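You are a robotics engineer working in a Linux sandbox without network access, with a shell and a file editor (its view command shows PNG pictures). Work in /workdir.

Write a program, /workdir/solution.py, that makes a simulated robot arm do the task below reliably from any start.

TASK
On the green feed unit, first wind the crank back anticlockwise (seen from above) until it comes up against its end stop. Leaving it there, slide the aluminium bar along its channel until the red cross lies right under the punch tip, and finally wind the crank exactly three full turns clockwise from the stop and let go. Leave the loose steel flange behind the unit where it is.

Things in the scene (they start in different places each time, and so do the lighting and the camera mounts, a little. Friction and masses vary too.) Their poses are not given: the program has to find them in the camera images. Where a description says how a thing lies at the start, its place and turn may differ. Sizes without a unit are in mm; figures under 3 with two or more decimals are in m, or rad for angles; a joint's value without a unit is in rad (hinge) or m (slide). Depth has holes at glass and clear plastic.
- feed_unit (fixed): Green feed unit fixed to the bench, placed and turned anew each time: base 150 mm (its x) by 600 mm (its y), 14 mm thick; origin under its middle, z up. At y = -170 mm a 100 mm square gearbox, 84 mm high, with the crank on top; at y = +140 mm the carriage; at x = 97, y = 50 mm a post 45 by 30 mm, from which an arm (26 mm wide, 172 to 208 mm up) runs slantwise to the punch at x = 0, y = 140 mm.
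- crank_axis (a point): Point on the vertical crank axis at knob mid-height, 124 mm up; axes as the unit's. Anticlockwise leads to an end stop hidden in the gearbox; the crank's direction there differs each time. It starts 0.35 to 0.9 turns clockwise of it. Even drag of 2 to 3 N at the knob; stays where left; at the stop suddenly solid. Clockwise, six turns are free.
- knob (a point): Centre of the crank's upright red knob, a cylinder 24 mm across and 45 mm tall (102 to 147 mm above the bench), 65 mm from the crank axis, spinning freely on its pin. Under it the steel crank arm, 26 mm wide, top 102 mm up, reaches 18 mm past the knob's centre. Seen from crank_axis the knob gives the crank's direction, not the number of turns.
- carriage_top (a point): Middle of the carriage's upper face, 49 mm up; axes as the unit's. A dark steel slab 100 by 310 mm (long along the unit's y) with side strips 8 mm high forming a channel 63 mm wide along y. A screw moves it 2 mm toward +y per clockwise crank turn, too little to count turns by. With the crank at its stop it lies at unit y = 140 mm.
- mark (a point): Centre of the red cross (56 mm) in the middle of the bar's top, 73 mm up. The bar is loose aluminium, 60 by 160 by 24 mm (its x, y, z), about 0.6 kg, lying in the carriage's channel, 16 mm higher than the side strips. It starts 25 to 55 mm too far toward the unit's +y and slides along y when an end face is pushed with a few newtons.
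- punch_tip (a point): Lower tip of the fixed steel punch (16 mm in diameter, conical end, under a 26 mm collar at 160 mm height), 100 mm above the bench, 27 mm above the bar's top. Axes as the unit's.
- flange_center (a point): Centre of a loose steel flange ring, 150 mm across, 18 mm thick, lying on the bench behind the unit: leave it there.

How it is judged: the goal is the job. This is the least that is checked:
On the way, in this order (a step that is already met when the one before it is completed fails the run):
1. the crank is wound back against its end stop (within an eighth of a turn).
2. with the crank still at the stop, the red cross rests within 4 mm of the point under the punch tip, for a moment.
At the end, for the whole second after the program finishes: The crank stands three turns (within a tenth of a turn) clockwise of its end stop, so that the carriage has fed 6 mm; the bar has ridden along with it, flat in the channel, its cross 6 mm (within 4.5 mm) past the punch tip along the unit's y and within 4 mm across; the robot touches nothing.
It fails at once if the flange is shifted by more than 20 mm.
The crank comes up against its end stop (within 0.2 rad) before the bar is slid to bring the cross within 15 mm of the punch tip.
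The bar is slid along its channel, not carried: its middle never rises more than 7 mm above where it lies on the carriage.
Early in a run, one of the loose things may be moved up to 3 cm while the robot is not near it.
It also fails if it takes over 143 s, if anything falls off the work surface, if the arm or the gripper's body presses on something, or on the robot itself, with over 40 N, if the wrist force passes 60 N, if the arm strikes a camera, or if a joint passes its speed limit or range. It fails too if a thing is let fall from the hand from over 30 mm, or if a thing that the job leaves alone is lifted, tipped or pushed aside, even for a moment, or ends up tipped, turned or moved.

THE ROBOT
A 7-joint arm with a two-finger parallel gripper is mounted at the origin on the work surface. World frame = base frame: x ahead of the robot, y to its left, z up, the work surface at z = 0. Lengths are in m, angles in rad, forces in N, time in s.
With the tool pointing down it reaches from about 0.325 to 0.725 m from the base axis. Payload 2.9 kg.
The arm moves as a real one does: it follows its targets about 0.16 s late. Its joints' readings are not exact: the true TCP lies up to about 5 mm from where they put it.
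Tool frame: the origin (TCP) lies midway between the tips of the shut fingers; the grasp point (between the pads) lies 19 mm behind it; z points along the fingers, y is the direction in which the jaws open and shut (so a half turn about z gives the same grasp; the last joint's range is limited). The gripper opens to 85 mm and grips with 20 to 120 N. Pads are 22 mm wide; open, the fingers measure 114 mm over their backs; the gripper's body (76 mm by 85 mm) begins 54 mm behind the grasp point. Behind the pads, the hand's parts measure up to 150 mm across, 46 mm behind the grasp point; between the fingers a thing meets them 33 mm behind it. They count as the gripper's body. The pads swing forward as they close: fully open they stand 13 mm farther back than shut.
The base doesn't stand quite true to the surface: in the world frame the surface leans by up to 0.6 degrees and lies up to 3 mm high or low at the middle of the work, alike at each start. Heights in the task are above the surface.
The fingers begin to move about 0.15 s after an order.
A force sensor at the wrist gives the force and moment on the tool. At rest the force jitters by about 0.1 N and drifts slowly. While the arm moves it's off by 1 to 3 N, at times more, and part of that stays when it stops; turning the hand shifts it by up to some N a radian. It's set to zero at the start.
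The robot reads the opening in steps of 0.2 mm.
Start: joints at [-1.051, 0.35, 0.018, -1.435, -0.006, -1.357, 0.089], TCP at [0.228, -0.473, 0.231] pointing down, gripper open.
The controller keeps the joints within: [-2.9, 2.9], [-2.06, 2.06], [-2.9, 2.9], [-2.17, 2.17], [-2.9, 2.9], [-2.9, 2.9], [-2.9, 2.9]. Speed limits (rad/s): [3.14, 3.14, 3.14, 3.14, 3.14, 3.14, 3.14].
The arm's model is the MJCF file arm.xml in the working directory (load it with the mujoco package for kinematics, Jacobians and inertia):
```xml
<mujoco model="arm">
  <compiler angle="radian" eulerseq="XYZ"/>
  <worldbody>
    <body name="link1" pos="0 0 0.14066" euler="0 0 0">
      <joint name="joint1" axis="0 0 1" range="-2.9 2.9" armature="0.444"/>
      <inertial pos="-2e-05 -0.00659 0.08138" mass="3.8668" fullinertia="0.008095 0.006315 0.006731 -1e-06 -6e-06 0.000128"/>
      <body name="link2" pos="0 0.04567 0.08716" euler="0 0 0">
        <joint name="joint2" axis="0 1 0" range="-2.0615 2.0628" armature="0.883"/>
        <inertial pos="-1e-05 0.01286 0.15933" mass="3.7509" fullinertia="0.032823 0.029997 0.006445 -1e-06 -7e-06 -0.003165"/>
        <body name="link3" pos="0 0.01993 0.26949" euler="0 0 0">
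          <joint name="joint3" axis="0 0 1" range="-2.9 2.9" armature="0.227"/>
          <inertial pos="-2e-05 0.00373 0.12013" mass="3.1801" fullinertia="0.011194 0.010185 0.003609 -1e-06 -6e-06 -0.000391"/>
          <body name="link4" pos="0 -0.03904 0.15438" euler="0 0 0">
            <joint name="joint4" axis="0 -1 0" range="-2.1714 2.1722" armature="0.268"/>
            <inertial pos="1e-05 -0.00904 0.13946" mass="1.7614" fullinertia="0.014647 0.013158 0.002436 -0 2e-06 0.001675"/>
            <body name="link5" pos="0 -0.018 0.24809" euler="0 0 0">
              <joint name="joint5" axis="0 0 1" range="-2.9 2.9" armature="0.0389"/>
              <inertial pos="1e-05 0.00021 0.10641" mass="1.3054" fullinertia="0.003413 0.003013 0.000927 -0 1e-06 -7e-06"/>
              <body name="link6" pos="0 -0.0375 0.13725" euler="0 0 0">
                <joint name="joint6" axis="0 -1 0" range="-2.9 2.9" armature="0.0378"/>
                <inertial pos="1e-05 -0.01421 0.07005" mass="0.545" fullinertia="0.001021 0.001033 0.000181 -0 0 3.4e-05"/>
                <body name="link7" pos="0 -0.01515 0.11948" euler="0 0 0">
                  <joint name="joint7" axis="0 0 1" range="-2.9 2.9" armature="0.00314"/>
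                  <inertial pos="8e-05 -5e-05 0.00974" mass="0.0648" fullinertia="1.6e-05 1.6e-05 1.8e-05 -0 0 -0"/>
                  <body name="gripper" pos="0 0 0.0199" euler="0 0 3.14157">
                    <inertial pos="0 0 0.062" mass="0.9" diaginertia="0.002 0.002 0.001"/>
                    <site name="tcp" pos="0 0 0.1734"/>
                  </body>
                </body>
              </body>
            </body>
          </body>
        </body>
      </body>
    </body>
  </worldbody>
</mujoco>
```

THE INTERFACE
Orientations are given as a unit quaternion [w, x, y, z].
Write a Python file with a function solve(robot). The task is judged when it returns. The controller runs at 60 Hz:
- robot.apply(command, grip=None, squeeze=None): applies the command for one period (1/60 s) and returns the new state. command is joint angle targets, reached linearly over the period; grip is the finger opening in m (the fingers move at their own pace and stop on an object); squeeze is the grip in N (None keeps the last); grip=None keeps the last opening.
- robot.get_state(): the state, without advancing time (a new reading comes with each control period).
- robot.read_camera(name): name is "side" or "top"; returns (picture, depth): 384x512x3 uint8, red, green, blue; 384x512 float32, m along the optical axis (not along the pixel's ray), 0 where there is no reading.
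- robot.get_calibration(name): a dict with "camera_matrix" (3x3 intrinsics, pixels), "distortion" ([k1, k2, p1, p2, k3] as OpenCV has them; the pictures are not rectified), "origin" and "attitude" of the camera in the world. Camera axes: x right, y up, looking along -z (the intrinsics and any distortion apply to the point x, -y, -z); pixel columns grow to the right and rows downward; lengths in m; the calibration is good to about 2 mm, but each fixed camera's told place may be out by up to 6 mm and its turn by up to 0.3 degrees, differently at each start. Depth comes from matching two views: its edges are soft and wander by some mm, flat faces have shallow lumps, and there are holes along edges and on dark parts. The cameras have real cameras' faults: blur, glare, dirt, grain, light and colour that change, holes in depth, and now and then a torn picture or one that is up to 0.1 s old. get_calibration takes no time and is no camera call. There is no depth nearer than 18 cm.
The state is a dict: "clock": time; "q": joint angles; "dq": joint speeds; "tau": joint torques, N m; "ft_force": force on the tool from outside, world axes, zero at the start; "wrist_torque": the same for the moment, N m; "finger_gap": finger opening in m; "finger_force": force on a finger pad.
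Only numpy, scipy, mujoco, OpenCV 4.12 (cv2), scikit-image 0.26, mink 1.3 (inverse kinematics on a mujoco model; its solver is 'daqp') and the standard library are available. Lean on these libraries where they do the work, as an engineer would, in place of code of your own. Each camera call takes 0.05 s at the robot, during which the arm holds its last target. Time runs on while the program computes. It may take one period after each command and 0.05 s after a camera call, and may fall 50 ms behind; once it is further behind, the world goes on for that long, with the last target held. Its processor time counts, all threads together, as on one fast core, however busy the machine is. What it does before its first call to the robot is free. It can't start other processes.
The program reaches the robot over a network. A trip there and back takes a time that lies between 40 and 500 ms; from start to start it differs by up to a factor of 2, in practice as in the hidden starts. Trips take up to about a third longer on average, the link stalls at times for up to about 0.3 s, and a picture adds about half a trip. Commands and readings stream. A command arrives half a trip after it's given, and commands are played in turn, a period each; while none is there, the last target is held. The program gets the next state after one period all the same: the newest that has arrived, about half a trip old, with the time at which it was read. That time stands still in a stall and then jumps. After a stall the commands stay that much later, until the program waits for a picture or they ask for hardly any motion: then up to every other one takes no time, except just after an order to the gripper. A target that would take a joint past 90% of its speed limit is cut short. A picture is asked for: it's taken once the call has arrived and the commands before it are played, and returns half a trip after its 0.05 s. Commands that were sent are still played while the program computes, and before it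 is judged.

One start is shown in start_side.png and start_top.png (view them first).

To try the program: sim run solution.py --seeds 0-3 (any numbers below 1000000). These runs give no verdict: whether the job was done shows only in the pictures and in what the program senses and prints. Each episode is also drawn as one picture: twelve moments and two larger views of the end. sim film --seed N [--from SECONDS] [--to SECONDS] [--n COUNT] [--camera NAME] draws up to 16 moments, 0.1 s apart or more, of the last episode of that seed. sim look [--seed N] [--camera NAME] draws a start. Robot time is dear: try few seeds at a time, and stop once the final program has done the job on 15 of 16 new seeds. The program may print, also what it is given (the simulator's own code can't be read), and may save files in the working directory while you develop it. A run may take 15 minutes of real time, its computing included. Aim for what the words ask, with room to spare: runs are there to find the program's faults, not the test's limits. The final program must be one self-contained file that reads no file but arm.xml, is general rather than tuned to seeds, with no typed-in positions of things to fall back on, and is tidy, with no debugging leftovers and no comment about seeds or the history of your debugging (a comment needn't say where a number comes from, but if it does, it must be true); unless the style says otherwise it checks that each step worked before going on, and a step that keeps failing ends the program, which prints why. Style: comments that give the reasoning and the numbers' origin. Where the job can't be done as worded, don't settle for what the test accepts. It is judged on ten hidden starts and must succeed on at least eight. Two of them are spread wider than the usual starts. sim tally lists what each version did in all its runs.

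View /workdir/start_side.png

View /workdir/start_top.png

```bash
cd /workdir; ls -la; sim --help; nproc; python -V
```

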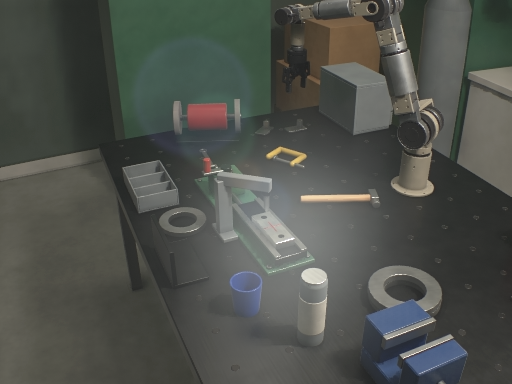

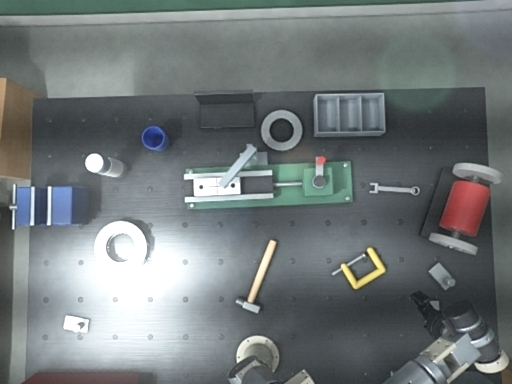

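```text
total 452
drwxr-xr-x  3 agent agent   4096 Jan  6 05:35 .
drwxr-xr-x 23 root  root    4096 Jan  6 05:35 ..
-rw-r--r--  1 agent agent   2418 Jan  1  1970 arm.xml
drwxr-xr-x  2 agent agent   4096 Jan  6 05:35 pics
-rw-r--r--  1 agent agent 198886 Jan  1  1970 start_side.png
-rw-r--r--  1 agent agent 242648 Jan  1  1970 start_top.png
usage: sim [-h] {run,look,film,tally} ...

positional arguments:
  {run,look,film,tally}

options:
  -h, --help            show this help message and exit
4
Python 3.13.15
```

```bash
cd /workdir; sim run --help; sim look --help; sim film --help; sim tally; ls pics; cat arm.xml | head -5
```

```bash
cd /workdir; python -c "
import cv2
a=cv2.imread('start_top.png')[100:240,160:380];b=cv2.imread('start_side.png')[140:280,140:360]
import numpy as np
cv2.imwrite('/tmp/z.png',cv2.resize(np.vstack([a,b]),None,fx=5,fy=5,interpolation=cv2.INTER_CUBIC))"
```

View /tmp/z.png

```text
usage: sim run [-h] [--seeds SEEDS] [--film] program

positional arguments:
  program

options:
  -h, --help     show this help message and exit
  --seeds SEEDS
  --film
usage: sim look [-h] [--seed SEED] [--camera CAMERA]

options:
  -h, --help       show this help message and exit
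  --seed SEED
  --camera CAMERA
usage: sim film [-h] [--seed SEED] [--from START] [--to STOP] [--n N]
                [--camera CAMERA]

options:
  -h, --help       show this help message and exit
  --seed SEED
  --from START
  --to STOP
  --n N
  --camera CAMERA
no runs yet
<mujoco model="arm">
  <compiler angle="radian" eulerseq="XYZ"/>
  <worldbody>
    <body name="link1" pos="0 0 0.14066" euler="0 0 0">
      <joint name="joint1" axis="0 0 1" range="-2.9 2.9" armature="0.444"/>
```

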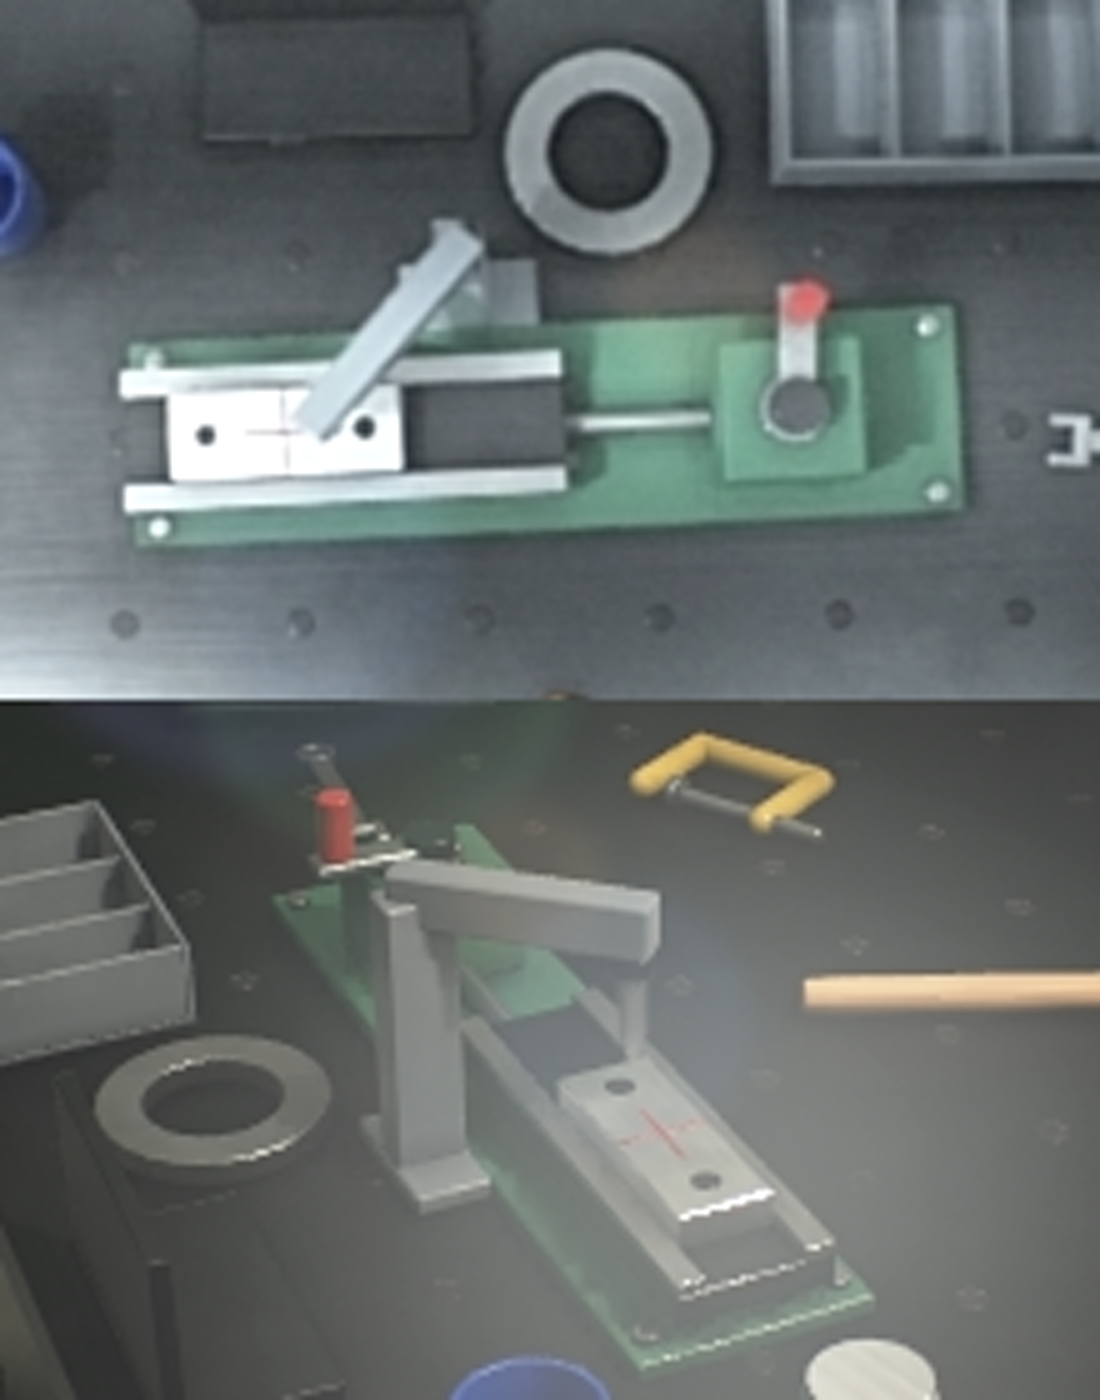

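```bash
cd /workdir; mkdir -p data; cat > grab.py <<'E'
import numpy as np, pickle, time, glob
def solve(robot):
    d={'cal':{n:robot.get_calibration(n) for n in('top','side')},'top':[],'side':[]}
    s=robot.get_state(); t0=s['clock']
    for i in range(5):
        for n in('top','side'): d[n].append(robot.read_camera(n))
    s=robot.apply(s['q']); print(s, d['cal'])
    k=len(glob.glob('data/g*.pkl'))
    pickle.dump(d,open('data/g%d_%d.pkl'%(k,int(time.time()*1000)%100000),'wb'))
E
time sim run grab.py --seeds 0-7; ls data pics
```

```text
seed 0: ran (7.65 s)
  peaks (forces smoothed over 0.04 s; joint_speed as a share of its limit): {'wrist_N': 0.21, 'joint_speed': 0.0}
  printed:
    {'clock': 6.0, 'q': array([-1.05522489e+00,  3.54721424e-01,  2.21926534e-02, -1.43460751e+00,
           -1.03147832e-03, -1.35589163e+00,  9.10143059e-02]), 'dq': array([ 0.00133863, -0.00040048,  0.00186244, -0.00018887,  0.00096592,
           -0.00119688,  0.00026248]), 'tau': array([ 1.68434849e-01, -2.36716661e+01, -1.42071652e+00,  1.72240007e+01,
           -1.12063868e+00, -4.19621476e-02, -1.22665347e-02]), 'ft_force': array([0.12818438, 0.04083224, 0.0430943 ]), 'wrist_torque': array([-0.00061542,  0.00783574,  0.00583125]), 'finger_force': 0.0, 'finger_gap': 0.085484} {'top': {'camera_matrix': array([[342.16533333,   0.        , 255.5       ],
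           [  0.        , 342.16533333, 191.5       ],
           [  0.        ,   0.        ,   1.        ]]), 'distortion': array([-0.05,  0.06,  0.  ,  0.  ,  0.  ]), 'origin': array([ 0.53217289, -0.02931117,  1.23462823]), 'attitude': array([-0.70414222, -0.0227889 ,  0.02594133,  0.7092189 ])}, 'side': {'camera_matrix': array([[541.28,   0.  , 250.3 ],
           [  0.  , 541.28, 196.78],
           [  0.  ,   0.  ,   1.  ]]), 'distortion': array([-0.1741,  0.    ,  0.    ,  0.    ,  0.    ]), 'origin': array([1.16831017, 1.3234766 , 0.89379681]), 'attitude': array([0.15444541, 0.10579375, 0.49971333, 0.84571915])}}
seed 1: ran (9.6 s)
  peaks (forces smoothed over 0.04 s; joint_speed as a share of its limit): {'wrist_N': 0.21, 'joint_speed': 0.0}
  printed:
    {'clock': 7.8083, 'q': array([-1.05522201e+00,  3.54722354e-01,  2.21975040e-02, -1.43461091e+00,
           -1.03373435e-03, -1.35589371e+00,  9.10136985e-02]), 'dq': array([-0.00056526, -0.00045725,  0.00225218, -0.00090251,  0.00052838,
            0.00067116, -0.00052995]), 'tau': array([ 1.88088487e-01, -2.36892765e+01, -1.41303681e+00,  1.72405028e+01,
           -1.16144857e+00, -1.53641736e-02,  8.96717667e-03]), 'ft_force': array([-0.10375322,  0.08332232, -0.01159913]), 'wrist_torque': array([-0.00132156,  0.00407556, -0.00563172]), 'finger_force': 0.0, 'finger_gap': 0.085484} {'top': {'camera_matrix': array([[342.16533333,   0.        , 255.5       ],
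           [  0.        , 342.16533333, 191.5       ],
           [  0.        ,   0.        ,   1.        ]]), 'distortion': array([-0.05,  0.06,  0.  ,  0.  ,  0.  ]), 'origin': array([ 0.51482305, -0.01869532,  1.25579482]), 'attitude': array([-0.69940374, -0.02764638,  0.02801837,  0.7136421 ])}, 'side': {'camera_matrix': array([[541.28,   0.  , 250.3 ],
           [  0.  , 541.28, 196.78],
           [  0.  ,   0.  ,   1.  ]]), 'distortion': array([-0.1741,  0.    ,  0.    ,  0.    ,  0.    ]), 'origin': array([1.16798342, 1.33783505, 0.90818855]), 'attitude': array([0.17431951, 0.09493368, 0.49948921, 0.84327388])}}
seed 2: ran (8.93 s)
  peaks (forces smoothed over 0.04 s; joint_speed as a share of its limit): {'wrist_N': 0.21, 'joint_speed': 0.0}
  printed:
    {'clock': 7.1667, 'q': array([-1.05522313e+00,  3.54723255e-01,  2.21941523e-02, -1.43461148e+00,
           -1.03782688e-03, -1.35589303e+00,  9.10139715e-02]), 'dq': array([ 0.00024596,  0.00182671,  0.00084977,  0.00260002,  0.00128095,
            0.00067842, -0.00121431]), 'tau': array([ 1.82009705e-01, -2.37029078e+01, -1.41832627e+00,  1.72640049e+01,
           -1.15773104e+00, -6.53022398e-02,  1.62141524e-02]), 'ft_force': array([ 0.00306669, -0.18404415,  0.02911455]), 'wrist_torque': array([-0.01320286,  0.01379435,  0.0137475 ]), 'finger_force': 0.0, 'finger_gap': 0.085484} {'top': {'camera_matrix': array([[342.16533333,   0.        , 255.5       ],
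           [  0.        , 342.16533333, 191.5       ],
           [  0.        ,   0.        ,   1.        ]]), 'distortion': array([-0.05,  0.06,  0.  ,  0.  ,  0.  ]), 'origin': array([ 0.52629127, -0.00172925,  1.26098475]), 'attitude': array([ 0.71212268,  0.01653629, -0.03579452, -0.70094692])}, 'side': {'camera_matrix': array([[541.28,   0.  , 250.3 ],
           [  0.  , 541.28, 196.78],
           [  0.  ,   0.  ,   1.  ]]), 'distortion': array([-0.1741,  0.    ,  0.    ,  0.    ,  0.    ]), 'origin': array([1.16441787, 1.34181093, 0.92996406]), 'attitude': array([0.15382113, 0.09553804, 0.49393149, 0.85043708])}}
seed 3: ran (8.03 s)
  peaks (forces smoothed over 0.04 s; joint_speed as a share of its limit): {'wrist_N': 0.21, 'joint_speed': 0.0}
  printed:
    {'clock': 6.3417, 'q': array([-1.05522333e+00,  3.54721058e-01,  2.21935543e-02, -1.43460756e+00,
           -1.03168058e-03, -1.35589193e+00,  9.10133543e-02]), 'dq': array([ 8.18697195e-04, -4.12318822e-04,  8.13023563e-05, -8.23431807e-04,
            9.99249222e-05, -3.59433698e-04, -6.41273285e-04]), 'tau': array([ 1.80059811e-01, -2.36670313e+01, -1.41058377e+00,  1.72703524e+01,
           -1.14290182e+00, -2.07596667e-02,  3.41209851e-02]), 'ft_force': array([-0.20609885, -0.15566262, -0.13899627]), 'wrist_torque': array([ 0.00734224,  0.01155771, -0.00647218]), 'finger_force': 0.0, 'finger_gap': 0.085484} {'top': {'camera_matrix': array([[342.16533333,   0.        , 255.5       ],
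           [  0.        , 342.16533333, 191.5       ],
           [  0.        ,   0.        ,   1.        ]]), 'distortion': array([-0.05,  0.06,  0.  ,  0.  ,  0.  ]), 'origin': array([ 0.5393275 , -0.0185257 ,  1.26183312]), 'attitude': array([ 0.71508231,  0.0182107 , -0.01287244, -0.69868445])}, 'side': {'camera_matrix': array([[541.28,   0.  , 250.3 ],
           [  0.  , 541.28, 196.78],
           [  0.  ,   0.  ,   1.  ]]), 'distortion': array([-0.1741,  0.    ,  0.    ,  0.    ,  0.    ]), 'origin': array([1.14786213, 1.34733248, 0.89459472]), 'attitude': array([0.155578  , 0.10118581, 0.50831061, 0.84093831])}}
seed 4: ran (10.17 s)
  peaks (forces smoothed over 0.04 s; joint_speed as a share of its limit): {'wrist_N': 0.21, 'joint_speed': 0.01}
  printed:
    {'clock': 8.325, 'q': array([-1.05522436e+00,  3.54724589e-01,  2.21953542e-02, -1.43461035e+00,
           -1.03342091e-03, -1.35589188e+00,  9.10127270e-02]), 'dq': array([ 8.00725434e-04,  8.79660601e-04, -9.57753657e-05,  9.05930080e-04,
           -2.78177103e-05, -4.01596418e-04, -1.62837784e-03]), 'tau': array([ 2.06891304e-01, -2.36488287e+01, -1.41804398e+00,  1.72240913e+01,
           -1.21504542e+00, -2.91550177e-02,  1.53309231e-02]), 'ft_force': array([-0.09501944,  0.03370222,  0.06080719]), 'wrist_torque': array([ 0.00353521,  0.00725284, -0.00286889]), 'finger_force': 0.0, 'finger_gap': 0.085484} {'top': {'camera_matrix': array([[342.16533333,   0.        , 255.5       ],
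           [  0.        , 342.16533333, 191.5       ],
           [  0.        ,   0.        ,   1.        ]]), 'distortion': array([-0.05,  0.06,  0.  ,  0.  ,  0.  ]), 'origin': array([ 0.51590426, -0.03179126,  1.25920264]), 'attitude': array([ 0.7105084 ,  0.03384614, -0.02431902, -0.70245345])}, 'side': {'camera_matrix': array([[541.28,   0.  , 250.3 ],
           [  0.  , 541.28, 196.78],
           [  0.  ,   0.  ,   1.  ]]), 'distortion': array([-0.1741,  0.    ,  0.    ,  0.    ,  0.    ]), 'origin': array([1.18372397, 1.31072169, 0.92267095]), 'attitude': array([0.17072877, 0.10786507, 0.49582983, 0.8446121 ])}}
seed 5: ran (8.72 s)
  peaks (forces smoothed over 0.04 s; joint_speed as a share of its limit): {'wrist_N': 0.21, 'joint_speed': 0.01}
  printed:
    {'clock': 6.975, 'q': array([-1.05522614e+00,  3.54721584e-01,  2.21939391e-02, -1.43460884e+00,
           -1.03412409e-03, -1.35589433e+00,  9.10113416e-02]), 'dq': array([-0.00091319,  0.00031684, -0.00111206,  0.00018609,  0.0011827 ,
           -0.00109605,  0.0017997 ]), 'tau': array([ 1.87473002e-01, -2.36714185e+01, -1.40869442e+00,  1.72805592e+01,
           -1.17454844e+00, -5.42988446e-02, -5.37348872e-03]), 'ft_force': array([-0.09661283, -0.15182575, -0.08537201]), 'wrist_torque': array([-0.01646144,  0.01334524,  0.01192939]), 'finger_force': 0.0, 'finger_gap': 0.085484} {'top': {'camera_matrix': array([[342.16533333,   0.        , 255.5       ],
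           [  0.        , 342.16533333, 191.5       ],
           [  0.        ,   0.        ,   1.        ]]), 'distortion': array([-0.05,  0.06,  0.  ,  0.  ,  0.  ]), 'origin': array([ 0.52470986, -0.00687065,  1.24675889]), 'attitude': array([-0.70123341, -0.01551435,  0.02979964,  0.71213972])}, 'side': {'camera_matrix': array([[541.28,   0.  , 250.3 ],
           [  0.  , 541.28, 196.78],
           [  0.  ,   0.  ,   1.  ]]), 'distortion': array([-0.1741,  0.    ,  0.    ,  0.    ,  0.    ]), 'origin': array([1.15104931, 1.33453536, 0.91376582]), 'attitude': array([0.17079126, 0.09209051, 0.50312405, 0.84214956])}}
seed 6: ran (9.58 s)
  peaks (forces smoothed over 0.04 s; joint_speed as a share of its limit): {'wrist_N': 0.21, 'joint_speed': 0.0}
  printed:
    {'clock': 7.825, 'q': array([-1.05522539e+00,  3.54724741e-01,  2.21931991e-02, -1.43460979e+00,
           -1.03465371e-03, -1.35589335e+00,  9.10096418e-02]), 'dq': array([-1.99598968e-03,  4.87415852e-04, -3.10755868e-03,  7.90657152e-04,
           -8.85203627e-04,  1.63051199e-03, -7.29972691e-05]), 'tau': array([ 1.77355329e-01, -2.36392897e+01, -1.40594578e+00,  1.72495661e+01,
           -1.17134847e+00, -3.11398048e-02,  1.99429376e-02]), 'ft_force': array([-0.04118484, -0.08450097,  0.11991018]), 'wrist_torque': array([-0.00414224, -0.00384564, -0.01602478]), 'finger_force': 0.0, 'finger_gap': 0.085484} {'top': {'camera_matrix': array([[342.16533333,   0.        , 255.5       ],
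           [  0.        , 342.16533333, 191.5       ],
           [  0.        ,   0.        ,   1.        ]]), 'distortion': array([-0.05,  0.06,  0.  ,  0.  ,  0.  ]), 'origin': array([ 0.55189375, -0.03286367,  1.24902007]), 'attitude': array([ 0.71139507,  0.01715183, -0.02006111, -0.70229653])}, 'side': {'camera_matrix': array([[541.28,   0.  , 250.3 ],
           [  0.  , 541.28, 196.78],
           [  0.  ,   0.  ,   1.  ]]), 'distortion': array([-0.1741,  0.    ,  0.    ,  0.    ,  0.    ]), 'origin': array([1.16856027, 1.32406588, 0.90705565]), 'attitude': array([0.15733082, 0.10975644, 0.5028233 , 0.84283407])}}
seed 7: ran (7.17 s)
  peaks (forces smoothed over 0.04 s; joint_speed as a share of its limit): {'wrist_N': 0.21, 'joint_speed': 0.0}
  printed:
    {'clock': 5.525, 'q': array([-1.05522445e+00,  3.54723732e-01,  2.21975817e-02, -1.43461008e+00,
           -1.03255369e-03, -1.35589364e+00,  9.10111101e-02]), 'dq': array([-3.16591318e-03,  1.22295488e-03,  2.25416891e-03,  3.99830269e-05,
           -4.29694669e-04, -2.48923235e-04,  8.11680885e-04]), 'tau': array([  0.20085108, -23.6566372 ,  -1.41565411,  17.22454157,
            -1.15720988,  -0.02567756,  -0.0276298 ]), 'ft_force': array([-0.22924647,  0.09848463, -0.02792926]), 'wrist_torque': array([-0.00551265,  0.0153226 , -0.00798899]), 'finger_force': 0.0, 'finger_gap': 0.085484} {'top': {'camera_matrix': array([[342.16533333,   0.        , 255.5       ],
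           [  0.        , 342.16533333, 191.5       ],
           [  0.        ,   0.        ,   1.        ]]), 'distortion': array([-0.05,  0.06,  0.  ,  0.  ,  0.  ]), 'origin': array([ 0.51150126, -0.02815514,  1.23985456]), 'attitude': array([ 0.7167574 ,  0.03357862, -0.02404495, -0.69609852])}, 'side': {'camera_matrix': array([[541.28,   0.  , 250.3 ],
           [  0.  , 541.28, 196.78],
           [  0.  ,   0.  ,   1.  ]]), 'distortion': array([-0.1741,  0.    ,  0.    ,  0.    ,  0.    ]), 'origin': array([1.150021  , 1.31925927, 0.91437704]), 'attitude': array([0.17765243, 0.09203165, 0.49321432, 0.84658693])}}
seed 0 drawn, picture: /workdir/pics/film_8_0.png
seed 1 drawn, picture: /workdir/pics/film_8_1.png
seed 2 drawn, picture: /workdir/pics/film_8_2.png
seed 3 drawn, picture: /workdir/pics/film_8_3.png
seed 4 drawn, picture: /workdir/pics/film_8_4.png
seed 5 drawn, picture: /workdir/pics/film_8_5.png
seed 6 drawn, picture: /workdir/pics/film_8_6.png
seed 7 drawn, picture: /workdir/pics/film_8_7.png
8 run
data:
g0_49697.pkl
g1_49710.pkl
g2_50139.pkl
g3_51756.pkl
g4_65306.pkl
g5_65800.pkl
g6_66385.pkl
g7_66758.pkl

pics:
film_8_0.png
film_8_1.png
film_8_2.png
film_8_3.png
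film_8_4.png
film_8_5.png
film_8_6.png
film_8_7.png

real	0m36.245s
user	0m0.026s
sys	0m0.004s
```

```bash
cd /workdir; cat > v1.py <<'E'
import numpy as np,pickle,glob,cv2
fs=sorted(glob.glob('data/g*.pkl'))
D=[pickle.load(open(f,'rb')) for f in fs]
for n in('top','side'):
    im=[d[n][0][0][...,::-1] for d in D]
    cv2.imwrite(f'/tmp/{n}.png',np.vstack([np.hstack(im[i:i+3]+[im[0]*0]*(3-len(im[i:i+3]))) for i in(0,3,6)]))
E
python v1.py
```

View /tmp/top.png

View /tmp/side.png

View /workdir/pics/film_8_0.png

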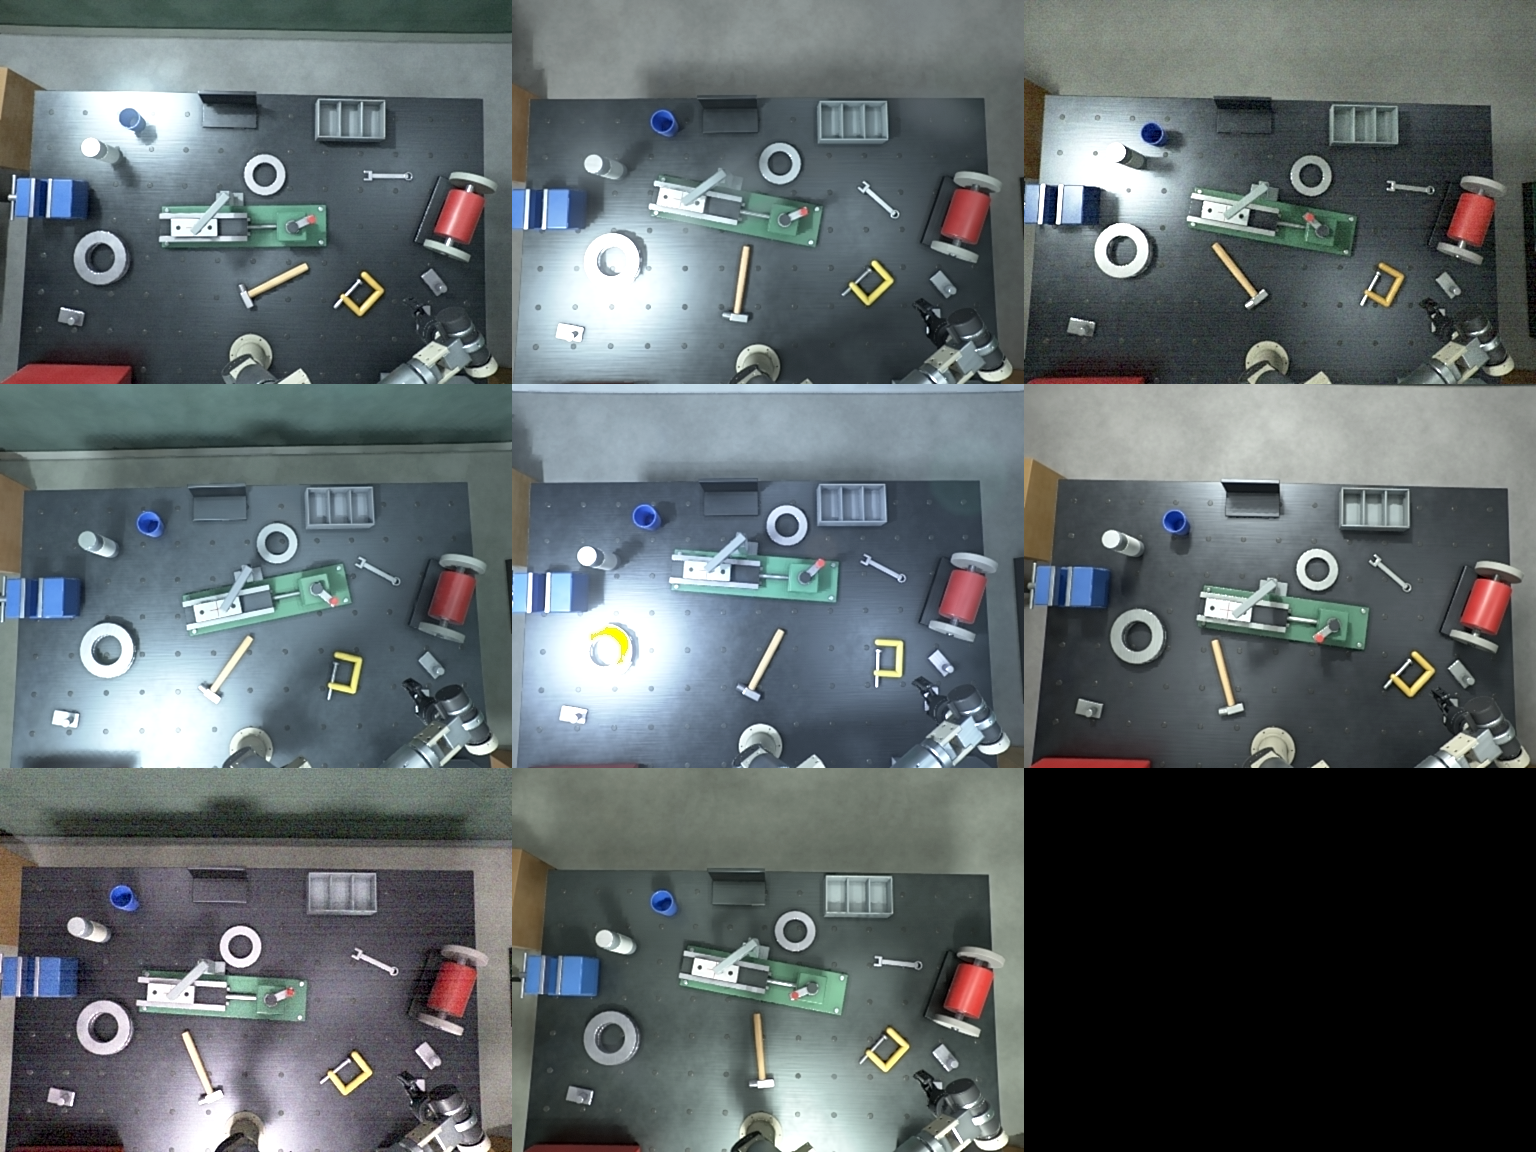

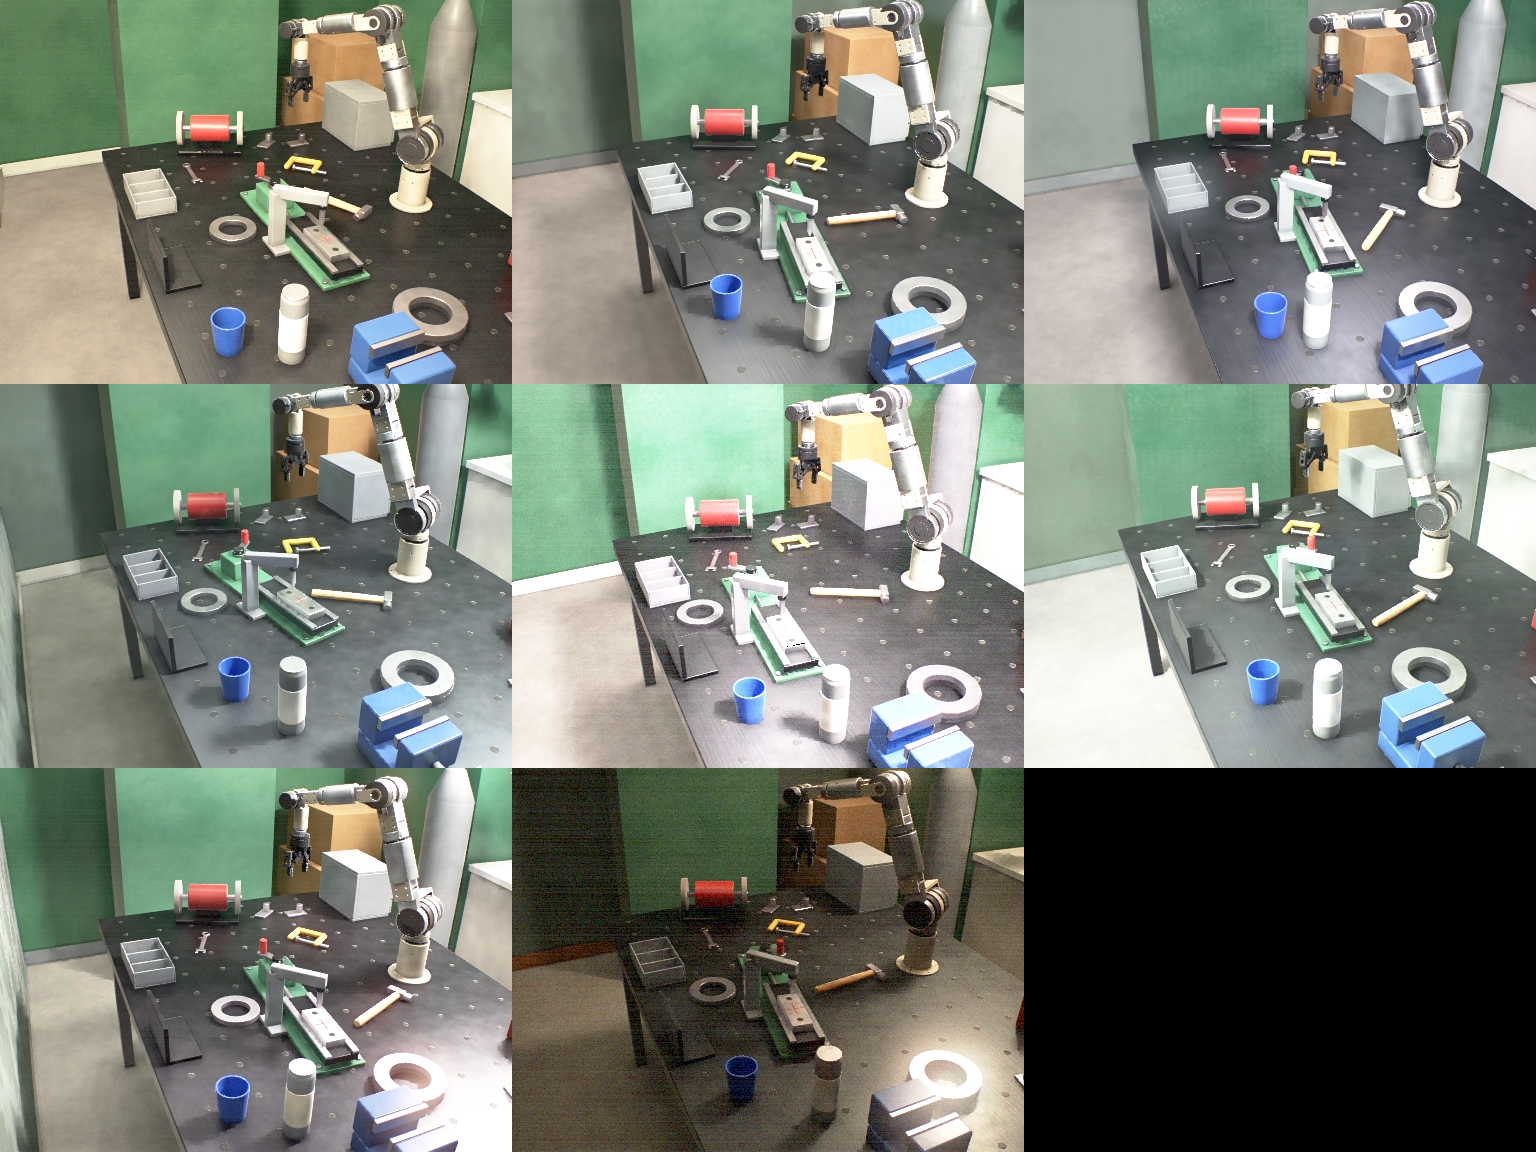

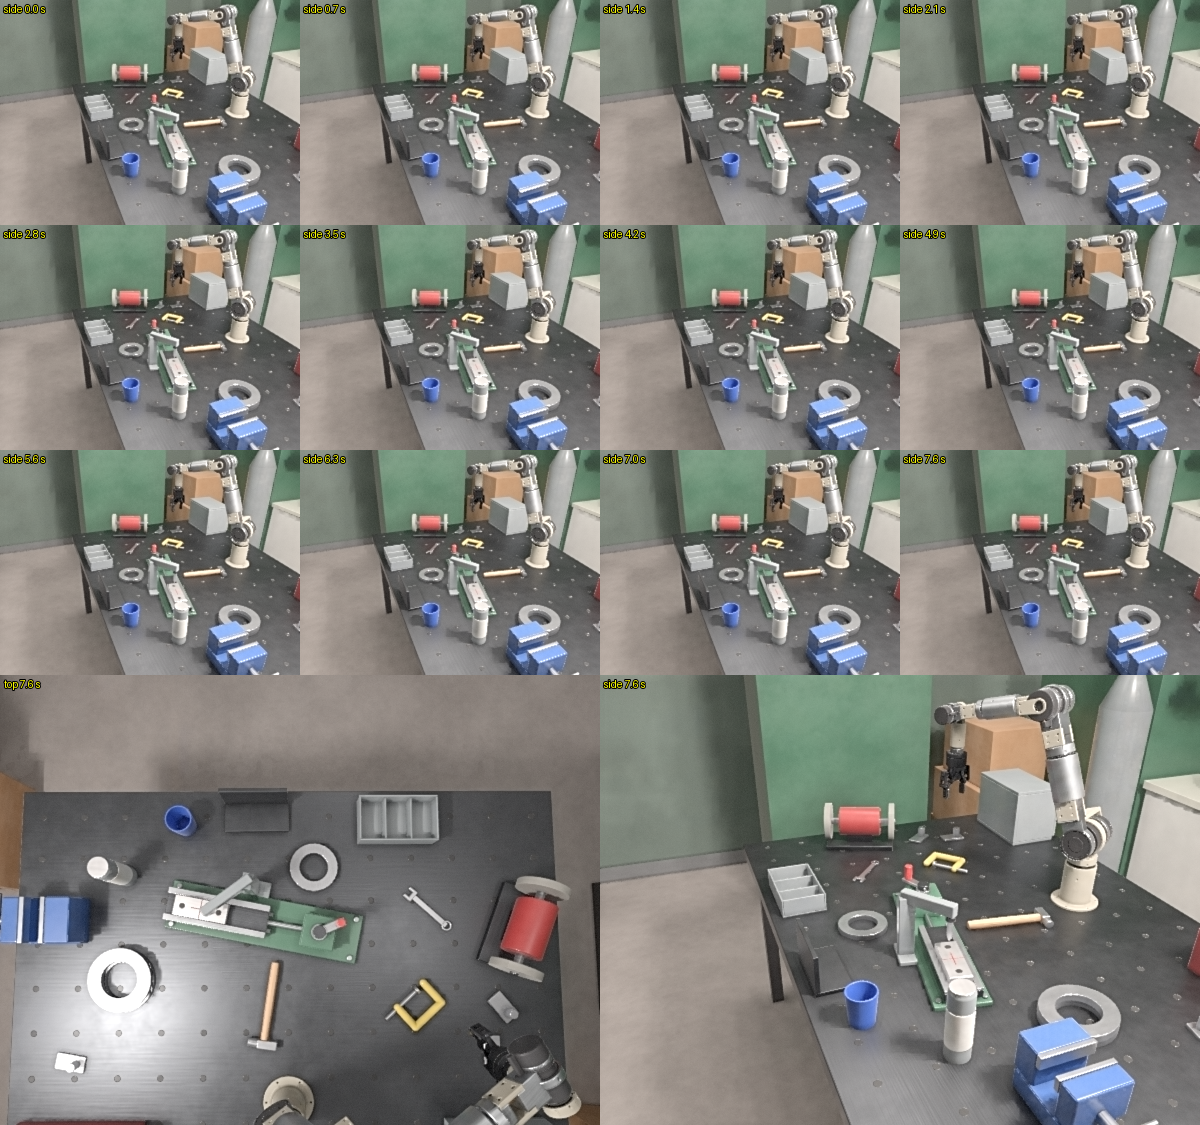

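```bash
cd /workdir; cat > v2.py <<'E'
import numpy as np,pickle,glob,cv2
from scipy.spatial.transform import Rotation as Ro
fs=sorted(glob.glob('data/g*.pkl'))
D=[pickle.load(open(f,'rb')) for f in fs]
rows=[]
for d in D[:8]:
    c=d['cal']['top'];R=Ro.from_quat(c['attitude'],scalar_first=True).as_matrix()@np.diag([1,-1,-1])
    uv=np.stack(np.meshgrid(np.arange(512.),np.arange(384.)),-1).reshape(-1,1,2)
    r=np.c_[cv2.undistortPoints(uv,c['camera_matrix'],c['distortion'])[:,0],np.ones(len(uv))]@R.T
    z=d['top'][0][1]
    P=(r*z.reshape(-1,1)+c['origin']).reshape(384,512,3)
    h=cv2.applyColorMap(np.clip((P[...,2]+.02)/.24*255,0,255).astype('u1'),cv2.COLORMAP_TURBO);h[z==0]=0
    im=d['top'][0][0][...,::-1]
    m=np.mean([f[0] for f in d['top']],0).astype('u1')[...,::-1]
    rows.append(np.hstack([a[140:270,130:360] for a in(im,m,h)]))
    print([np.abs(f[0].astype(float)-m[...,::-1]).mean().round(1) for f in d['top']],(z==0).mean())
cv2.imwrite('/tmp/a.png',cv2.resize(np.vstack(rows[:4]),None,fx=2.7,fy=2.7,interpolation=cv2.INTER_NEAREST))
cv2.imwrite('/tmp/b.png',cv2.resize(np.vstack(rows[4:]),None,fx=2.7,fy=2.7,interpolation=cv2.INTER_NEAREST))
E
python v2.py
```

View /tmp/a.png

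View /tmp/b.png

```text
[np.float64(1.3), np.float64(1.2), np.float64(2.6), np.float64(2.5), np.float64(2.6)] 0.11009724934895833
[np.float64(3.0), np.float64(7.8), np.float64(0.5), np.float64(2.3), np.float64(4.3)] 0.088714599609375
[np.float64(3.8), np.float64(4.0), np.float64(4.7), np.float64(3.7), np.float64(3.6)] 0.1003875732421875
[np.float64(0.5), np.float64(1.6), np.float64(0.5), np.float64(0.5), np.float64(3.2)] 0.07920328776041667
[np.float64(0.9), np.float64(3.3), np.float64(0.8), np.float64(1.1), np.float64(0.8)] 0.09597269694010417
[np.float64(3.3), np.float64(1.5), np.float64(0.7), np.float64(1.8), np.float64(1.5)] 0.1026153564453125
[np.float64(5.3), np.float64(7.1), np.float64(5.9), np.float64(5.3), np.float64(5.4)] 0.07857259114583333
[np.float64(2.4), np.float64(2.6), np.float64(2.8), np.float64(2.3), np.float64(5.0)] 0.10250345865885417
```

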